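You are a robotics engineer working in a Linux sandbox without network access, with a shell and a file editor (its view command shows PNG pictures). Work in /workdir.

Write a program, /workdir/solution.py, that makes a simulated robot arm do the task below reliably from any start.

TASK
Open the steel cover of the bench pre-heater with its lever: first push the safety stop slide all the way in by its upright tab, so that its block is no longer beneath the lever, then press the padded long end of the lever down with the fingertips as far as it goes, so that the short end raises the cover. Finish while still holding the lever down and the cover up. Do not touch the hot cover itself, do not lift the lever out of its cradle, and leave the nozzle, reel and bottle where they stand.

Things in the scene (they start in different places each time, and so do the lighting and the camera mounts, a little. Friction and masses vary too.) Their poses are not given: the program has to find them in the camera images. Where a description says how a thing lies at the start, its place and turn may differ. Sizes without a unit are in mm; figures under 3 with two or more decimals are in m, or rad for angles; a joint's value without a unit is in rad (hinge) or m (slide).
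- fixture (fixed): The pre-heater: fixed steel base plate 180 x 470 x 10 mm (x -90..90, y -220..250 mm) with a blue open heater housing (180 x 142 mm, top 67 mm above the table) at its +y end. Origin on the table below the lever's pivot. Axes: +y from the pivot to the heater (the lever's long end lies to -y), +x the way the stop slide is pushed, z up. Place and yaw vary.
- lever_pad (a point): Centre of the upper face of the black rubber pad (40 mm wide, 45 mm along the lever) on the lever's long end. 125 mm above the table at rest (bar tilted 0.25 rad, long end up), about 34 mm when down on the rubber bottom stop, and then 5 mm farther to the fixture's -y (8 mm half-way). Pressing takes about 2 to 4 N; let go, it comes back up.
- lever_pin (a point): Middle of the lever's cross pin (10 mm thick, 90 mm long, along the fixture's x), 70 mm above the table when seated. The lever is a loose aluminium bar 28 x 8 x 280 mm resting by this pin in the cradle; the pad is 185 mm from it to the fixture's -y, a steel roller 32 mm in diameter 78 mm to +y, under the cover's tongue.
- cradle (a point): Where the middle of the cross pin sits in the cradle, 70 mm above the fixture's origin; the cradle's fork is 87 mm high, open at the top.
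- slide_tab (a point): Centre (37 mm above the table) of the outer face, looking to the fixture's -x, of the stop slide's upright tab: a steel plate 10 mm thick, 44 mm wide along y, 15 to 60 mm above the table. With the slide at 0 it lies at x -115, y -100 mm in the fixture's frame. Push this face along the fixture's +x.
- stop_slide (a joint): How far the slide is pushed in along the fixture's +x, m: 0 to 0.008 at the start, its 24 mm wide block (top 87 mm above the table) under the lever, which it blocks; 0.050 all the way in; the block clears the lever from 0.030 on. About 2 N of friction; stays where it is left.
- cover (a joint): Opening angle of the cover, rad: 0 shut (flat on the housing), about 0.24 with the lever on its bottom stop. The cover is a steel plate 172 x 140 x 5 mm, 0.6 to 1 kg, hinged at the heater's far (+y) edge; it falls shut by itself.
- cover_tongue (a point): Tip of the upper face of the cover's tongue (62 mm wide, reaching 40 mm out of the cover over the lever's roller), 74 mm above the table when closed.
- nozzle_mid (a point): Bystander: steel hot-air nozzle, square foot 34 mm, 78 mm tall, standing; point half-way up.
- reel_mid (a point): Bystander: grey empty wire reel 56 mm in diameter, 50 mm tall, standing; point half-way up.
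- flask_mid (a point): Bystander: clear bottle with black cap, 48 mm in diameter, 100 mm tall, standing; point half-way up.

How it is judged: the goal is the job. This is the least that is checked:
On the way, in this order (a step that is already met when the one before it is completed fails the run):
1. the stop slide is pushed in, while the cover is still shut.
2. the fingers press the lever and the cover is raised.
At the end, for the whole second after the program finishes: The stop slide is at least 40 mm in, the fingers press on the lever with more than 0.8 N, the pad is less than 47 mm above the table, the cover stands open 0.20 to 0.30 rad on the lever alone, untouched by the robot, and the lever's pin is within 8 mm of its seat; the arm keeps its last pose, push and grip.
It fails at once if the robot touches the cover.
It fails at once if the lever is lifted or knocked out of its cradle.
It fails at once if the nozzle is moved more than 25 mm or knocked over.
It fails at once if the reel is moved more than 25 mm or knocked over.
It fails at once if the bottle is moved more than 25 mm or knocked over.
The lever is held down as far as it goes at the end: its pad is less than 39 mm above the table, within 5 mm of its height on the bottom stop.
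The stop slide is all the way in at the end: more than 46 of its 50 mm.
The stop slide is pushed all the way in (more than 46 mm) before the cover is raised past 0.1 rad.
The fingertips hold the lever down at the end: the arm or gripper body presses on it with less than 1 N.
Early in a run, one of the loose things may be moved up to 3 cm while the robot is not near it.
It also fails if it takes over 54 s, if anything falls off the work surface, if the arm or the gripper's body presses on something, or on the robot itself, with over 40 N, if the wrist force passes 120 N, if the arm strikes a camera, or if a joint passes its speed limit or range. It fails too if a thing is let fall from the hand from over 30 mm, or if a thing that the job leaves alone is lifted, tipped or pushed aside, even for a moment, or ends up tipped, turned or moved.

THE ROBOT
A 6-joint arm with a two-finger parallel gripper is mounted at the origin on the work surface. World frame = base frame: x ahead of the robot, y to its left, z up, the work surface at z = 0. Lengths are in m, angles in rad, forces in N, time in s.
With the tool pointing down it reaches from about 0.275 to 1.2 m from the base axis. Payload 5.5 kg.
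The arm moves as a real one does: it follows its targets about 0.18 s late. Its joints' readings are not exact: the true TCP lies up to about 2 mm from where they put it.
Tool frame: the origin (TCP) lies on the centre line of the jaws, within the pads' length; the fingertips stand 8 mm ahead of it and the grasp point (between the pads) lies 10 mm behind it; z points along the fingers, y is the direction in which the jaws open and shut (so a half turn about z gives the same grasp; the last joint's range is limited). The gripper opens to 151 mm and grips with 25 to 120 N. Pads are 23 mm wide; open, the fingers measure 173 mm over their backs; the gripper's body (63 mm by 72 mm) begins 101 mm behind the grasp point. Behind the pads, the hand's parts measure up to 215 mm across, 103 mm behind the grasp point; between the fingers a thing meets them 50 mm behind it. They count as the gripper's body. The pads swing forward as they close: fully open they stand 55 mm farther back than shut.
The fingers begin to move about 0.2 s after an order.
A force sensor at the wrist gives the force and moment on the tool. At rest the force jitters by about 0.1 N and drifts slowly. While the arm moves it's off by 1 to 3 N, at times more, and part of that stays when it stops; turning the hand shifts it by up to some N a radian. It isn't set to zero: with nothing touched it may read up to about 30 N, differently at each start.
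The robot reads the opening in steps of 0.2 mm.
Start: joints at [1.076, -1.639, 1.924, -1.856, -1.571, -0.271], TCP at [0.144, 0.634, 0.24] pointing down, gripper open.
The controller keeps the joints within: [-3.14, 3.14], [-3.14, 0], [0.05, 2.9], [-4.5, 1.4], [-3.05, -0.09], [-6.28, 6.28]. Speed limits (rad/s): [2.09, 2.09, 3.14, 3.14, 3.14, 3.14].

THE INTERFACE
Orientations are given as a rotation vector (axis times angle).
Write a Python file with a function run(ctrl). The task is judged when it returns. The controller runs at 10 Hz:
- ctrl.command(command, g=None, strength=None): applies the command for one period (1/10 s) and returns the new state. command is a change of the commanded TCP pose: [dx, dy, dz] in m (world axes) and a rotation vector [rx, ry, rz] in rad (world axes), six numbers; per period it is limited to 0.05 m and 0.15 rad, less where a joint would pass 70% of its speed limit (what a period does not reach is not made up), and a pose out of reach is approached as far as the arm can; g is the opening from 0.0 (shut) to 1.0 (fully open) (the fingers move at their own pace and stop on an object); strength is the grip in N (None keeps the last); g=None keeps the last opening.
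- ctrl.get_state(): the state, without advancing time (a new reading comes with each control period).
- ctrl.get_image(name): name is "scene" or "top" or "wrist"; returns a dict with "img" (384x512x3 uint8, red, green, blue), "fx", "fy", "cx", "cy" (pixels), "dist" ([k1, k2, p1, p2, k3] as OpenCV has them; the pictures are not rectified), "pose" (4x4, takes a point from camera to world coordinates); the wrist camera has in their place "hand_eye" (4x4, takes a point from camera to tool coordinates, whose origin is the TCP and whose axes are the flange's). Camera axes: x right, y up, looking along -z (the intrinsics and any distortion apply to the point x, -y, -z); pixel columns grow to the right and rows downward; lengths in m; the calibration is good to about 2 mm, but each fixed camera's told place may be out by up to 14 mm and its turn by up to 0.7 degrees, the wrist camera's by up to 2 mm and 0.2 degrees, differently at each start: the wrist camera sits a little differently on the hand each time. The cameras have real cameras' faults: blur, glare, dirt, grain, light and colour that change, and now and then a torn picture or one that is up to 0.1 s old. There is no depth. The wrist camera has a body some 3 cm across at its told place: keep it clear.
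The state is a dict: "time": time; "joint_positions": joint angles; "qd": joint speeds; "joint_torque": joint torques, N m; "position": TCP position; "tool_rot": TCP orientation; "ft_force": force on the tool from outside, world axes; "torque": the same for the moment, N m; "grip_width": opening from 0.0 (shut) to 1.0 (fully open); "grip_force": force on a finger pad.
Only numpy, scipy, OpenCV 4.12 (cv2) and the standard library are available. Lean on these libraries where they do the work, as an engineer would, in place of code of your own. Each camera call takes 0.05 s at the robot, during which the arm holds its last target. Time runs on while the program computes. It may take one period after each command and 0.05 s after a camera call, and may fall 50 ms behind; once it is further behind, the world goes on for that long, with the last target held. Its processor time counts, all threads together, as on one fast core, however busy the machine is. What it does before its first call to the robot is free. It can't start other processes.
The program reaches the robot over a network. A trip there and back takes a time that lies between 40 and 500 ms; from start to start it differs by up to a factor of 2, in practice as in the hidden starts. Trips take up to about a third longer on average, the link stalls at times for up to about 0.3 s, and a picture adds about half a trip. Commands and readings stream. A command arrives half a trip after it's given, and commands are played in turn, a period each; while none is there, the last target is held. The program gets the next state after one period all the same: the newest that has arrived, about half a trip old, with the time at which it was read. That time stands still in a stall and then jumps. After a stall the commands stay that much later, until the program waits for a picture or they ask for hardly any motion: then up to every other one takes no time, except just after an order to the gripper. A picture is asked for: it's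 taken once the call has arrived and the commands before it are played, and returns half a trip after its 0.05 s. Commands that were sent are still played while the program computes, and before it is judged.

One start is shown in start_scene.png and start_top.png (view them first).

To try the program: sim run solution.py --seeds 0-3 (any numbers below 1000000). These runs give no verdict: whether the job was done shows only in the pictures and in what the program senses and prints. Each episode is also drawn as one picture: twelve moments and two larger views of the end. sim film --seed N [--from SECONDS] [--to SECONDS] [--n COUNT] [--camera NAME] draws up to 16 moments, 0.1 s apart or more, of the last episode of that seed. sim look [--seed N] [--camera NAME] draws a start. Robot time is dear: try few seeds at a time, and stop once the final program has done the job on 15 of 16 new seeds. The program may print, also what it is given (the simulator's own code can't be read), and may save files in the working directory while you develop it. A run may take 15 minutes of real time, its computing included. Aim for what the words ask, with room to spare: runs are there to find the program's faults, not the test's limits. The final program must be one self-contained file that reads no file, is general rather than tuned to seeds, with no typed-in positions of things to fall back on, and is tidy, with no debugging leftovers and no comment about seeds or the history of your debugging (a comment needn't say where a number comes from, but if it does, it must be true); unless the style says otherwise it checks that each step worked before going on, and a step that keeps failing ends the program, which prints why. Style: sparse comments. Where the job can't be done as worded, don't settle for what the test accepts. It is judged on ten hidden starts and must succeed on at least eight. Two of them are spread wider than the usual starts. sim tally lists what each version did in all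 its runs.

View /workdir/start_scene.png

View /workdir/start_top.png

```bash
cd /workdir; ls -la; sim --help; sim run --help; sim look --help; sim film --help; nproc; python3 -V
```

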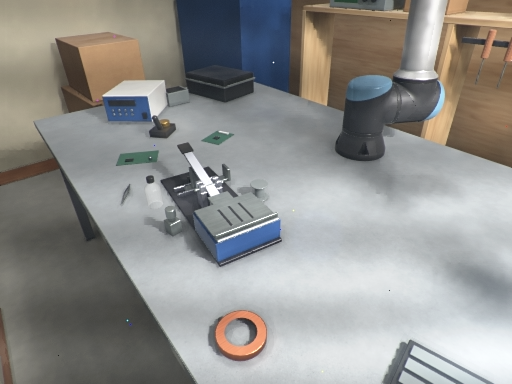

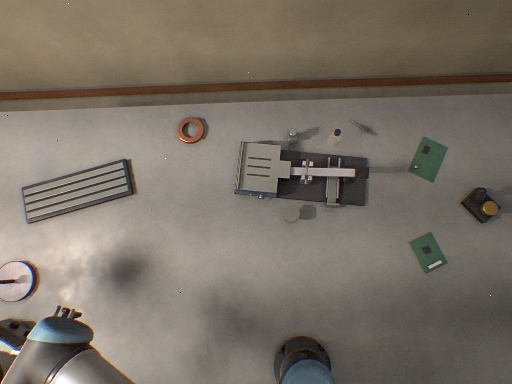

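```text
total 504
drwxr-xr-x  3 agent agent   4096 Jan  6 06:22 .
drwxr-xr-x 23 root  root    4096 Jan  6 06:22 ..
drwxr-xr-x  2 agent agent   4096 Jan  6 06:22 pics
-rw-r--r--  1 agent agent 237184 Jan  1  1970 start_scene.png
-rw-r--r--  1 agent agent 262955 Jan  1  1970 start_top.png
usage: sim [-h] {run,look,film,tally} ...

positional arguments:
  {run,look,film,tally}

options:
  -h, --help            show this help message and exit
usage: sim run [-h] [--seeds SEEDS] [--film] program

positional arguments:
  program

options:
  -h, --help     show this help message and exit
  --seeds SEEDS
  --film
usage: sim look [-h] [--seed SEED] [--camera CAMERA]

options:
  -h, --help       show this help message and exit
  --seed SEED
  --camera CAMERA
usage: sim film [-h] [--seed SEED] [--from START] [--to STOP] [--n N]
                [--camera CAMERA]

options:
  -h, --help       show this help message and exit
  --seed SEED
  --from START
  --to STOP
  --n N
  --camera CAMERA
4
Python 3.13.15
```

```bash
cd /workdir; for s in 1 2 3; do sim look --seed $s; done; sim look --seed 1 --camera wrist; ls pics
```

```text
picture: /workdir/pics/look_1.png
picture: /workdir/pics/look_2.png
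picture: /workdir/pics/look_3.png
picture: /workdir/pics/look_4.png
look_1.png
look_2.png
look_3.png
look_4.png
```

View /workdir/pics/look_1.png

View /workdir/pics/look_2.png

View /workdir/pics/look_4.png

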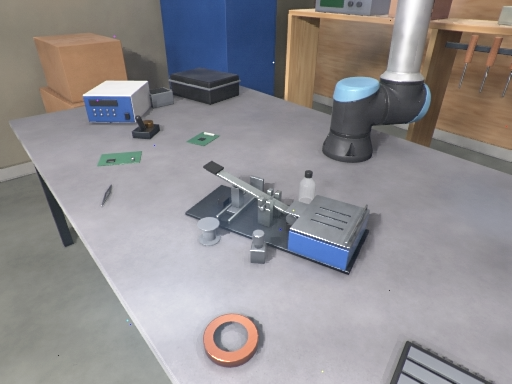

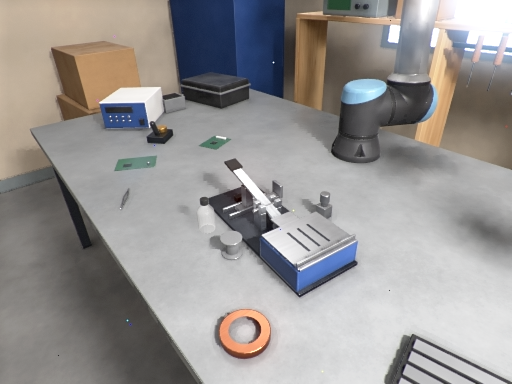

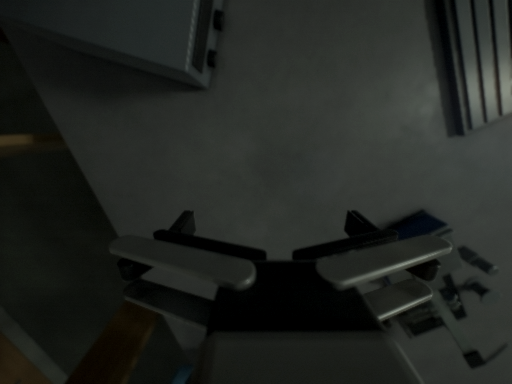

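```bash
cd /workdir; mkdir -p dev data; cat > dev/grab.py <<'E'
import numpy as np, pickle, time, os
def run(ctrl):
    s=ctrl.get_state()
    d={'state':s}
    for n in ('scene','top','wrist'):
        d[n]=ctrl.get_image(n)
    i=0
    while os.path.exists(f'/workdir/data/start{i}.pkl'): i+=1
    pickle.dump(d,open(f'/workdir/data/start{i}.pkl','wb'))
    np.set_printoptions(precision=4,suppress=True)
    if i<2:
        print(s)
        for n in ('scene','top','wrist'): print(n,{k:v for k,v in d[n].items() if k!='img'})
    print(i,ctrl.get_state()['time'])
E
sim run dev/grab.py --seeds 0-7; ls data pics
```

```text
seed 0: ran (2.06 s)
  peaks (forces smoothed over 0.04 s; joint_speed as a share of its limit): {'wrist_N': 0.04, 'joint_speed': 0.0}
  printed:
    3 0.6917
seed 1: ran (1.97 s)
  peaks (forces smoothed over 0.04 s; joint_speed as a share of its limit): {'wrist_N': 0.04, 'joint_speed': 0.0}
  printed:
    2 0.6167
seed 2: ran (1.94 s)
  peaks (forces smoothed over 0.04 s; joint_speed as a share of its limit): {'wrist_N': 0.04, 'joint_speed': 0.0}
  printed:
    {'time': 0.0, 'joint_positions': array([ 1.076 , -1.6387,  1.9242, -1.8563, -1.5708, -0.271 ]), 'qd': array([-0.0006, -0.001 ,  0.0002,  0.0019,  0.0014, -0.0015]), 'joint_torque': array([ -0.0012, -40.2823, -47.197 ,  -4.5287,  -0.0034,  -0.0029]), 'position': array([0.1442, 0.6338, 0.24  ]), 'tool_rot': array([ 2.4556,  1.9595, -0.    ]), 'ft_force': array([ -0.5644,  -5.3802, -21.0906]), 'torque': array([ 0.1496,  0.3015, -0.0799]), 'grip_force': 0.0, 'grip_width': 0.9998938992042441}
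    scene {'fx': 347.368, 'fy': 346.91200000000003, 'cx': 255.436, 'cy': 190.284, 'dist': array([-0.0513,  0.063 , -0.0003,  0.0013, -0.0217]), 'pose': array([[-0.7779, -0.3408,  0.5279,  1.0757],
           [ 0.6281, -0.3977,  0.6689,  0.7399],
           [-0.018 ,  0.8519,  0.5234,  0.5822],
           [ 0.    ,  0.    ,  0.    ,  1.    ]])}
    top {'fx': 345.12, 'fy': 344.74666666666667, 'cx': 263.21733333333333, 'cy': 191.98, 'dist': array([-0.0546,  0.0641,  0.0003, -0.    , -0.0207]), 'pose': array([[ 0.0107,  0.9833, -0.1817,  0.3626],
           [-0.9996,  0.0151,  0.0233,  0.1158],
           [ 0.0256,  0.1813,  0.9831,  1.2565],
           [ 0.    ,  0.    ,  0.    ,  1.    ]])}
    wrist {'fx': 187.1035255354201, 'fy': 186.667018121911, 'cx': 254.13986820428337, 'cy': 190.3296540362438, 'dist': array([0., 0., 0., 0., 0.]), 'hand_eye': array([[-0.0014,  0.9428,  0.3334,  0.0906],
           [ 1.    ,  0.0012,  0.0008, -0.0176],
           [ 0.0003,  0.3334, -0.9428, -0.2154],
           [ 0.    ,  0.    ,  0.    ,  1.    ]])}
    0 0.5917
seed 3: ran (2.04 s)
  peaks (forces smoothed over 0.04 s; joint_speed as a share of its limit): {'wrist_N': 0.04, 'joint_speed': 0.0}
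  printed:
    {'time': 0.0, 'joint_positions': array([ 1.076 , -1.6387,  1.9242, -1.8563, -1.5708, -0.271 ]), 'qd': array([-0.001 ,  0.0013, -0.001 ,  0.0024, -0.0005, -0.001 ]), 'joint_torque': array([ -0.0045, -40.2882, -47.1979,  -4.5242,  -0.0015,  -0.0006]), 'position': array([0.1442, 0.6338, 0.24  ]), 'tool_rot': array([-2.4556, -1.9595,  0.    ]), 'ft_force': array([ 6.9007, -0.0817,  0.539 ]), 'torque': array([-0.0024, -0.0893, -0.0475]), 'grip_force': 0.0, 'grip_width': 0.9998938992042441}
    scene {'fx': 347.368, 'fy': 346.91200000000003, 'cx': 255.436, 'cy': 190.284, 'dist': array([-0.0513,  0.063 , -0.0003,  0.0013, -0.0217]), 'pose': array([[-0.777 , -0.3378,  0.5312,  1.0782],
           [ 0.6294, -0.4039,  0.6638,  0.7249],
           [-0.0097,  0.8501,  0.5265,  0.585 ],
           [ 0.    ,  0.    ,  0.    ,  1.    ]])}
    top {'fx': 345.12, 'fy': 344.74666666666667, 'cx': 263.21733333333333, 'cy': 191.98, 'dist': array([-0.0546,  0.0641,  0.0003, -0.    , -0.0207]), 'pose': array([[ 0.0235,  0.9886, -0.149 ,  0.3757],
           [-0.9997,  0.0229, -0.0058,  0.1003],
           [-0.0023,  0.1491,  0.9888,  1.2535],
           [ 0.    ,  0.    ,  0.    ,  1.    ]])}
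    wrist {'fx': 187.1035255354201, 'fy': 186.667018121911, 'cx': 254.13986820428337, 'cy': 190.3296540362438, 'dist': array([0., 0., 0., 0., 0.]), 'hand_eye': array([[-0.0014,  0.9428,  0.3334,  0.0906],
           [ 1.    ,  0.0012,  0.0008, -0.0176],
           [ 0.0003,  0.3334, -0.9428, -0.2154],
           [ 0.    ,  0.    ,  0.    ,  1.    ]])}
    1 0.6833
seed 4: ran (2.01 s)
  peaks (forces smoothed over 0.04 s; joint_speed as a share of its limit): {'wrist_N': 0.04, 'joint_speed': 0.0}
  printed:
    6 0.65
seed 5: ran (2.12 s)
  peaks (forces smoothed over 0.04 s; joint_speed as a share of its limit): {'wrist_N': 0.04, 'joint_speed': 0.0}
  printed:
    5 0.75
seed 6: ran (1.97 s)
  peaks (forces smoothed over 0.04 s; joint_speed as a share of its limit): {'wrist_N': 0.04, 'joint_speed': 0.0}
  printed:
    4 0.6167
seed 7: ran (1.94 s)
  peaks (forces smoothed over 0.04 s; joint_speed as a share of its limit): {'wrist_N': 0.04, 'joint_speed': 0.0}
  printed:
    7 0.5917
8 run
data:
start0.pkl
start1.pkl
start2.pkl
start3.pkl
start4.pkl
start5.pkl
start6.pkl
start7.pkl

pics:
look_1.png
look_2.png
look_3.png
look_4.png
```

```bash
cd /workdir; cat > dev/m.py <<'E'
import pickle,cv2,numpy as np
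T=[];S=[]
for i in range(8):
    d=pickle.load(open(f'data/start{i}.pkl','rb'))
    T.append(cv2.resize(d['top']['img'][90:270,190:430],None,fx=2,fy=2,interpolation=cv2.INTER_CUBIC))
    S.append(cv2.resize(d['scene']['img'][125:305,140:380],None,fx=2,fy=2,interpolation=cv2.INTER_CUBIC))
for n,A in(('t',T),('s',S)):
    cv2.imwrite(f'pics/m_{n}.png',np.vstack([np.hstack(A[:4]),np.hstack(A[4:])])[...,::-1])
E
python3 dev/m.py
```

View /workdir/pics/m_t.png

View /workdir/pics/m_s.png

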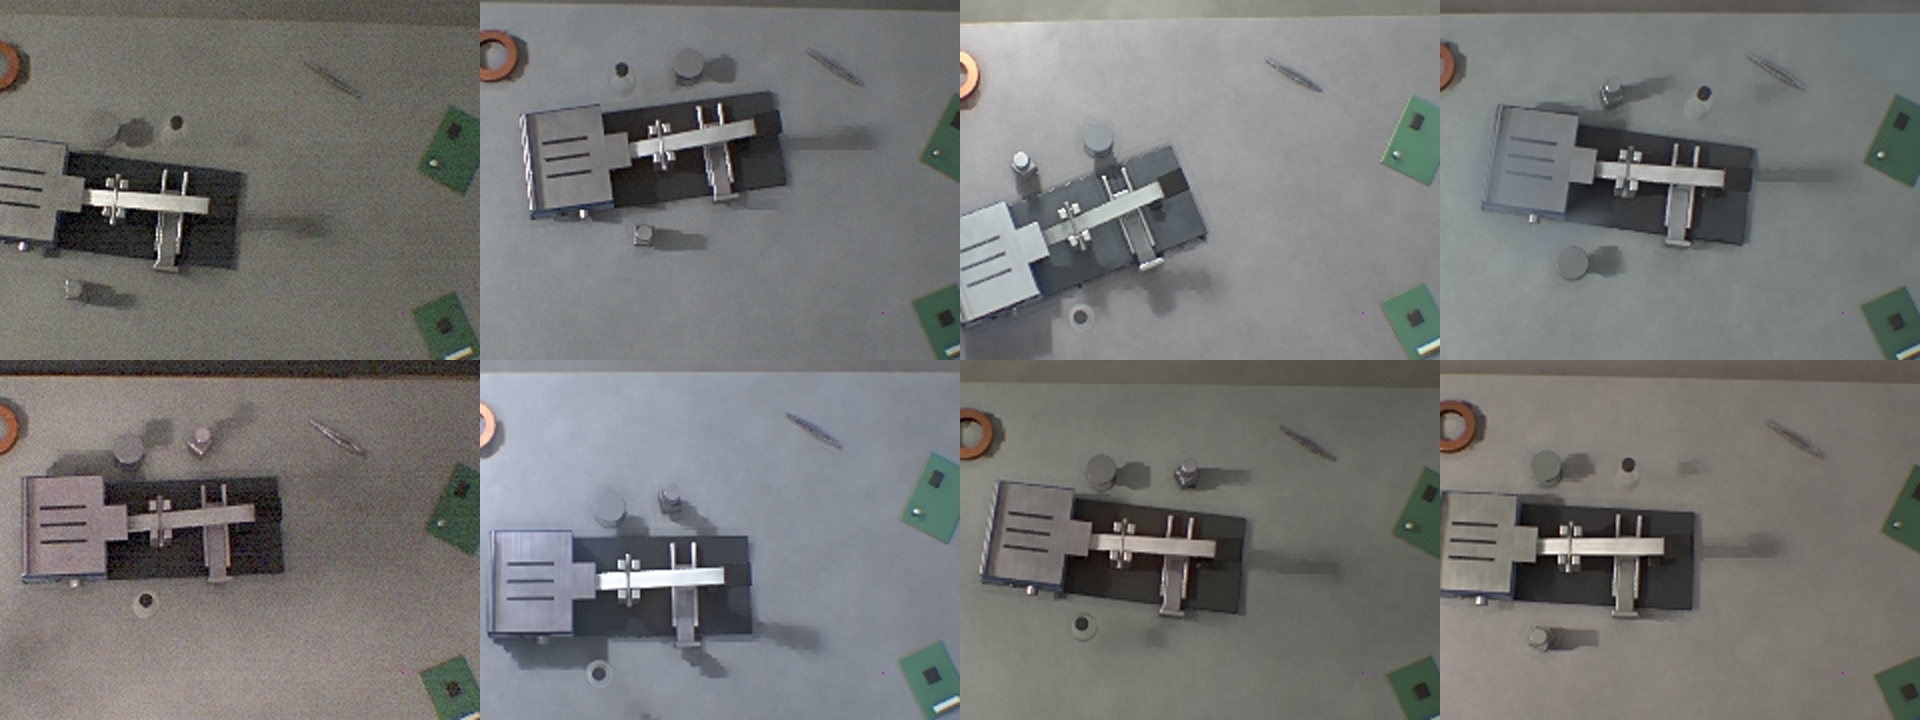

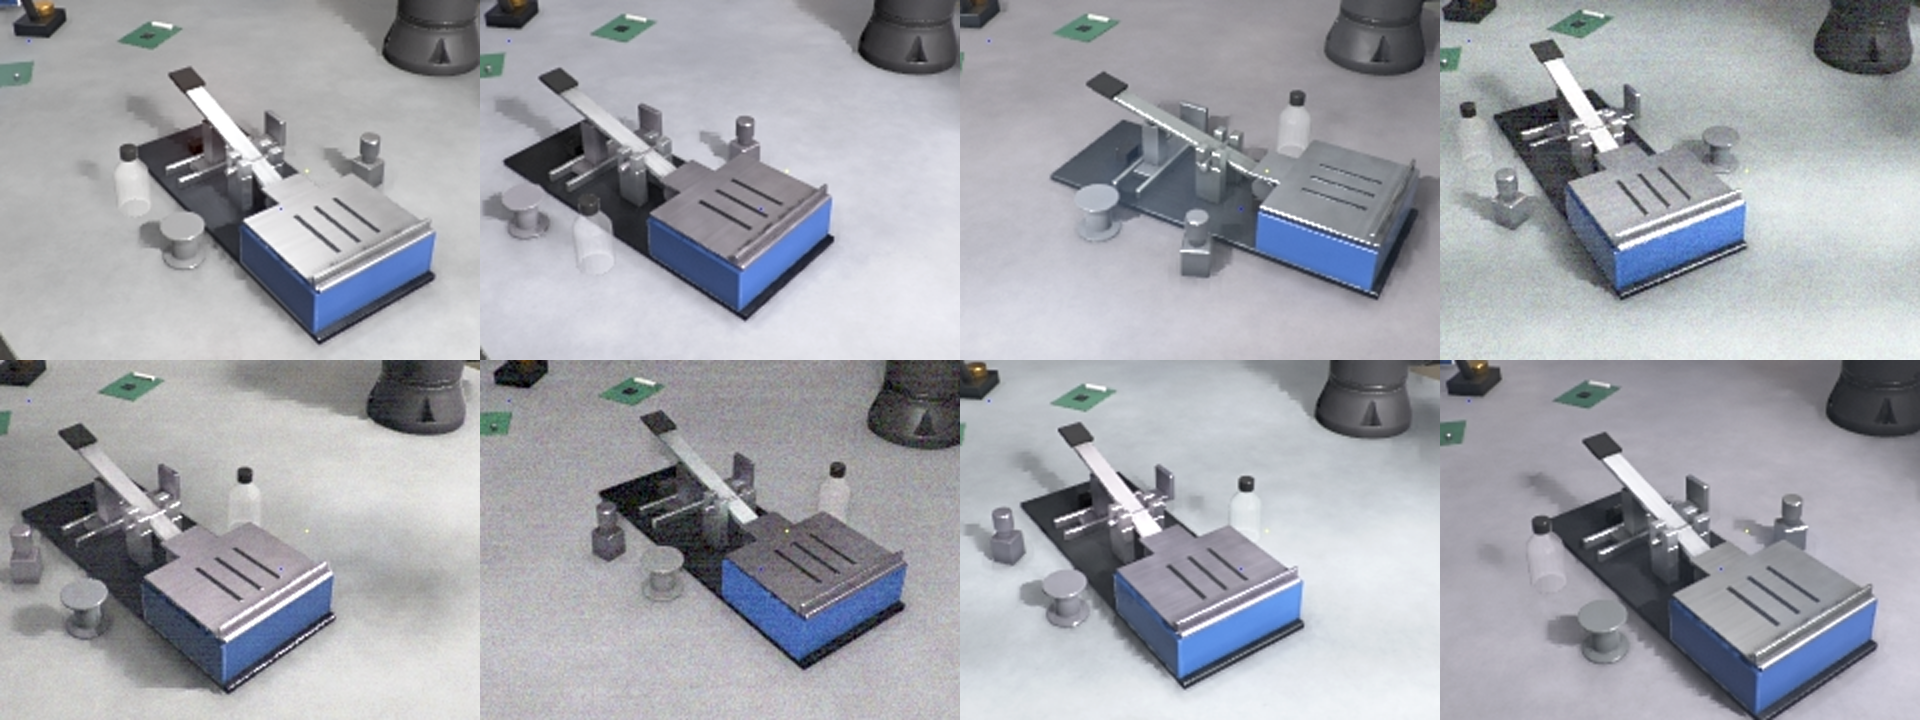

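```bash
cd /workdir; cat > dev/common.py <<'E'
import numpy as np, cv2
from scipy.spatial.transform import Rotation as Rot
def frame(p):
    T=np.eye(4); T[:3,:3]=Rot.from_euler('z',p[2]).as_matrix(); T[:2,3]=p[:2]; return T
def apply(T,P): return np.asarray(P,float)@T[:3,:3].T+T[:3,3]
def project(v,P):
    c=apply(np.linalg.inv(v['pose']),P)
    x=c[...,0]/-c[...,2]; y=c[...,1]/c[...,2]
    k1,k2,p1,p2,k3=v['dist']; r=x*x+y*y; f=1+r*(k1+r*(k2+r*k3))
    return np.stack([v['fx']*(x*f+2*p1*x*y+p2*(r+2*x*x))+v['cx'], v['fy']*(y*f+p1*(r+2*y*y)+2*p2*x*y)+v['cy']],-1)
def coarse(v):
    c=0.005
    xs=np.arange(-0.1,1.3,c); ys=np.arange(-0.9,0.9,c)
    X,Y=np.meshgrid(xs,ys)
    uv=project(v,np.stack([X,Y,np.full_like(X,0.04)],-1)).astype(np.float32)
    g=np.log(cv2.GaussianBlur(v['img'].astype(np.float32).mean(2),(0,0),0.7)+15)
    m=cv2.remap(g,uv,None,cv2.INTER_LINEAR,borderMode=cv2.BORDER_REPLICATE)
    a=np.arange(-60,61)*c; U,V=np.meshgrid(a,a); best=[]
    for yaw in np.radians(np.arange(-180,180,5)):
        x=U*np.cos(yaw)+V*np.sin(yaw); y=-U*np.sin(yaw)+V*np.cos(yaw)
        mask=(abs(x)<.115)&(y>-.25)&(y<.275)
        t=(abs(x)<.09)&(y>-.22)&(y<.1)&~((abs(x)<.016)&(y>-.16))&~((abs(x)<.031)&(y>.06))&~((abs(y+.1)<.022)&(x<0))
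        r=cv2.matchTemplate(m,1-t.astype(np.float32),cv2.TM_CCOEFF_NORMED,mask=mask.astype(np.float32))
        r[~np.isfinite(r)]=0
        _,s,_,(i,j)=cv2.minMaxLoc(r); best.append((s,xs[i+60],ys[j+60],yaw))
    best.sort(reverse=True); return best
E
cat > dev/t1.py <<'E'
import sys,pickle,time; sys.path.insert(0,'dev')
from common import *
cv2.setNumThreads(1)
for i in range(8):
    d=pickle.load(open(f'data/start{i}.pkl','rb')); t=time.time(); b=coarse(d['top'])
    o=[x for x in b if abs(x[3]-b[0][3])>0.5][0]
    print(np.round(b[0],3),np.round(o,3),time.time()-t)
E
python3 dev/t1.py
```

```text
[ 0.738  0.595  0.145 -0.087] [0.578 0.585 0.025 3.054] 1.9217181205749512
[0.667 0.665 0.05  0.175] [ 0.562  0.69  -0.065 -2.88 ] 1.8074603080749512
[0.568 0.53  0.165 0.349] [ 0.54   0.62   0.18  -1.396] 1.7075104713439941
[ 0.742  0.64   0.015 -0.175] [ 0.573  0.62  -0.105  2.967] 1.6467156410217285
[0.762 0.655 0.06  0.   ] [ 0.583  0.655 -0.06  -3.142] 1.7273926734924316
[0.701 0.54  0.09  0.   ] [ 0.594  0.535 -0.035 -3.142] 1.8517975807189941
[ 0.704  0.61   0.09  -0.087] [ 0.567  0.6   -0.035  3.054] 2.0284926891326904
[0.739 0.61  0.145 0.   ] [ 0.606  0.605  0.025 -3.142] 1.7561633586883545
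```

```bash
cd /workdir; (cat dev/common.py; cat <<'E'
import pickle,os
def run(ctrl):
    s=ctrl.get_state()
    d={n:ctrl.get_image(n) for n in('top','scene')}
    p=np.array(coarse(d['top'])[0][1:]); F=frame(p); d['p']=p
    cur=[s['position'].copy(),Rot.from_rotvec(s['tool_rot'])]
    def move(P,R,v=0.3,g=None):
        dp=P-cur[0]; dr=(R*cur[1].inv()).as_rotvec()
        n=int(max(np.linalg.norm(dp)/v,np.linalg.norm(dr)/0.8)*15)+3
        w=np.diff((1-np.cos(np.linspace(0,np.pi,n+1)))/2)
        for k in w: ctrl.command(np.r_[dp*k,dr*k],g=g)
        cur[:]=P,R
        for k in range(6): s=ctrl.command(np.zeros(6))
    R=Rot.from_euler('z',p[2])*Rot.from_euler('x',np.pi)
    d['w']=[]
    for P in ([-0.06,-0.0,0.24],[-0.08,-0.07,0.17],[-0.14,-0.1,0.15],[-0.14,-0.1,0.09]):
        move(apply(F,P),R,g=0.)
        v=ctrl.get_image('wrist'); s=ctrl.get_state()
        T=np.eye(4); T[:3,:3]=Rot.from_rotvec(s['tool_rot']).as_matrix(); T[:3,3]=s['position']
        v['pose']=T@v['hand_eye']; d['w'].append(v); print(s['time'],s['position']-cur[0],s['ft_force'],s['grip_width'],s['grip_force'])
    d['scene2']=ctrl.get_image('scene')
    pickle.dump(d,open(f'/workdir/data/w_{int(p[0]*1000)}_{int(p[1]*1000)}.pkl','wb'))
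E
) > dev/grab2.py; sim run dev/grab2.py --seeds 1-2; ls data
cat > dev/m2.py <<'E'
import pickle,cv2,numpy as np,glob
for k,f in enumerate(sorted(glob.glob('data/w_*'))):
    d=pickle.load(open(f,'rb'))
    A=[cv2.resize(v['img'],None,fx=1.75,fy=1.75,interpolation=cv2.INTER_CUBIC) for v in d['w']]
    cv2.imwrite(f'pics/w{k}.png',np.vstack([np.hstack(A[:2]),np.hstack(A[2:])])[...,::-1])
E
python3 dev/m2.py
```

View /workdir/pics/w0.png

View /workdir/pics/w1.png

```text
seed 1: ran (10.89 s, 0.43 s of it while the program computed)
  peaks (forces smoothed over 0.04 s; joint_speed as a share of its limit): {'wrist_N': 1.16, 'joint_speed': 0.3}
  printed:
    4.8833 [1.21582406e-05 1.55717492e-05 1.39705346e-05] [ -0.05482362 -14.02864715  -6.73440691] 0.0 0.0
    6.5167 [-2.97382310e-05  1.96949769e-05 -1.86976903e-05] [ -0.17983609 -14.02369653  -6.30150703] 0.0 0.0
    7.95 [ 2.11050357e-05 -8.36169513e-06  2.26486454e-05] [  0.36432399 -14.04404205  -6.2836484 ] 0.0 0.0
    9.3083 [-6.46100380e-06 -1.74342850e-05  1.58834218e-05] [  0.15449134 -13.99675697  -6.23366048] 0.0 0.0
seed 2: ran (11.12 s, 0.41 s of it while the program computed)
  peaks (forces smoothed over 0.04 s; joint_speed as a share of its limit): {'wrist_N': 1.04, 'joint_speed': 0.27}
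  printed:
    5.1333 [2.93884362e-05 1.98874618e-05 3.78174547e-05] [ -1.40546699  -5.70536937 -20.95109685] 0.0 0.0
    6.725 [2.69624336e-05 1.60729448e-05 3.34135875e-05] [ -1.57860181  -5.91264884 -21.13284055] 0.0 0.0
    8.1167 [ 4.36700275e-05 -1.48514574e-06  2.34225371e-05] [ -1.48206023  -5.71120703 -21.17348553] 0.0 0.0
    9.5167 [1.39191365e-06 2.07067571e-05 2.35599907e-05] [ -1.68348009  -5.92637877 -20.79901222] -0.0 0.0
seed 1 drawn, picture: /workdir/pics/film_10_1.png
seed 2 drawn, picture: /workdir/pics/film_10_2.png
2 run
start0.pkl
start1.pkl
start2.pkl
start3.pkl
start4.pkl
start5.pkl
start6.pkl
start7.pkl
w_530_165.pkl
w_595_145.pkl
```

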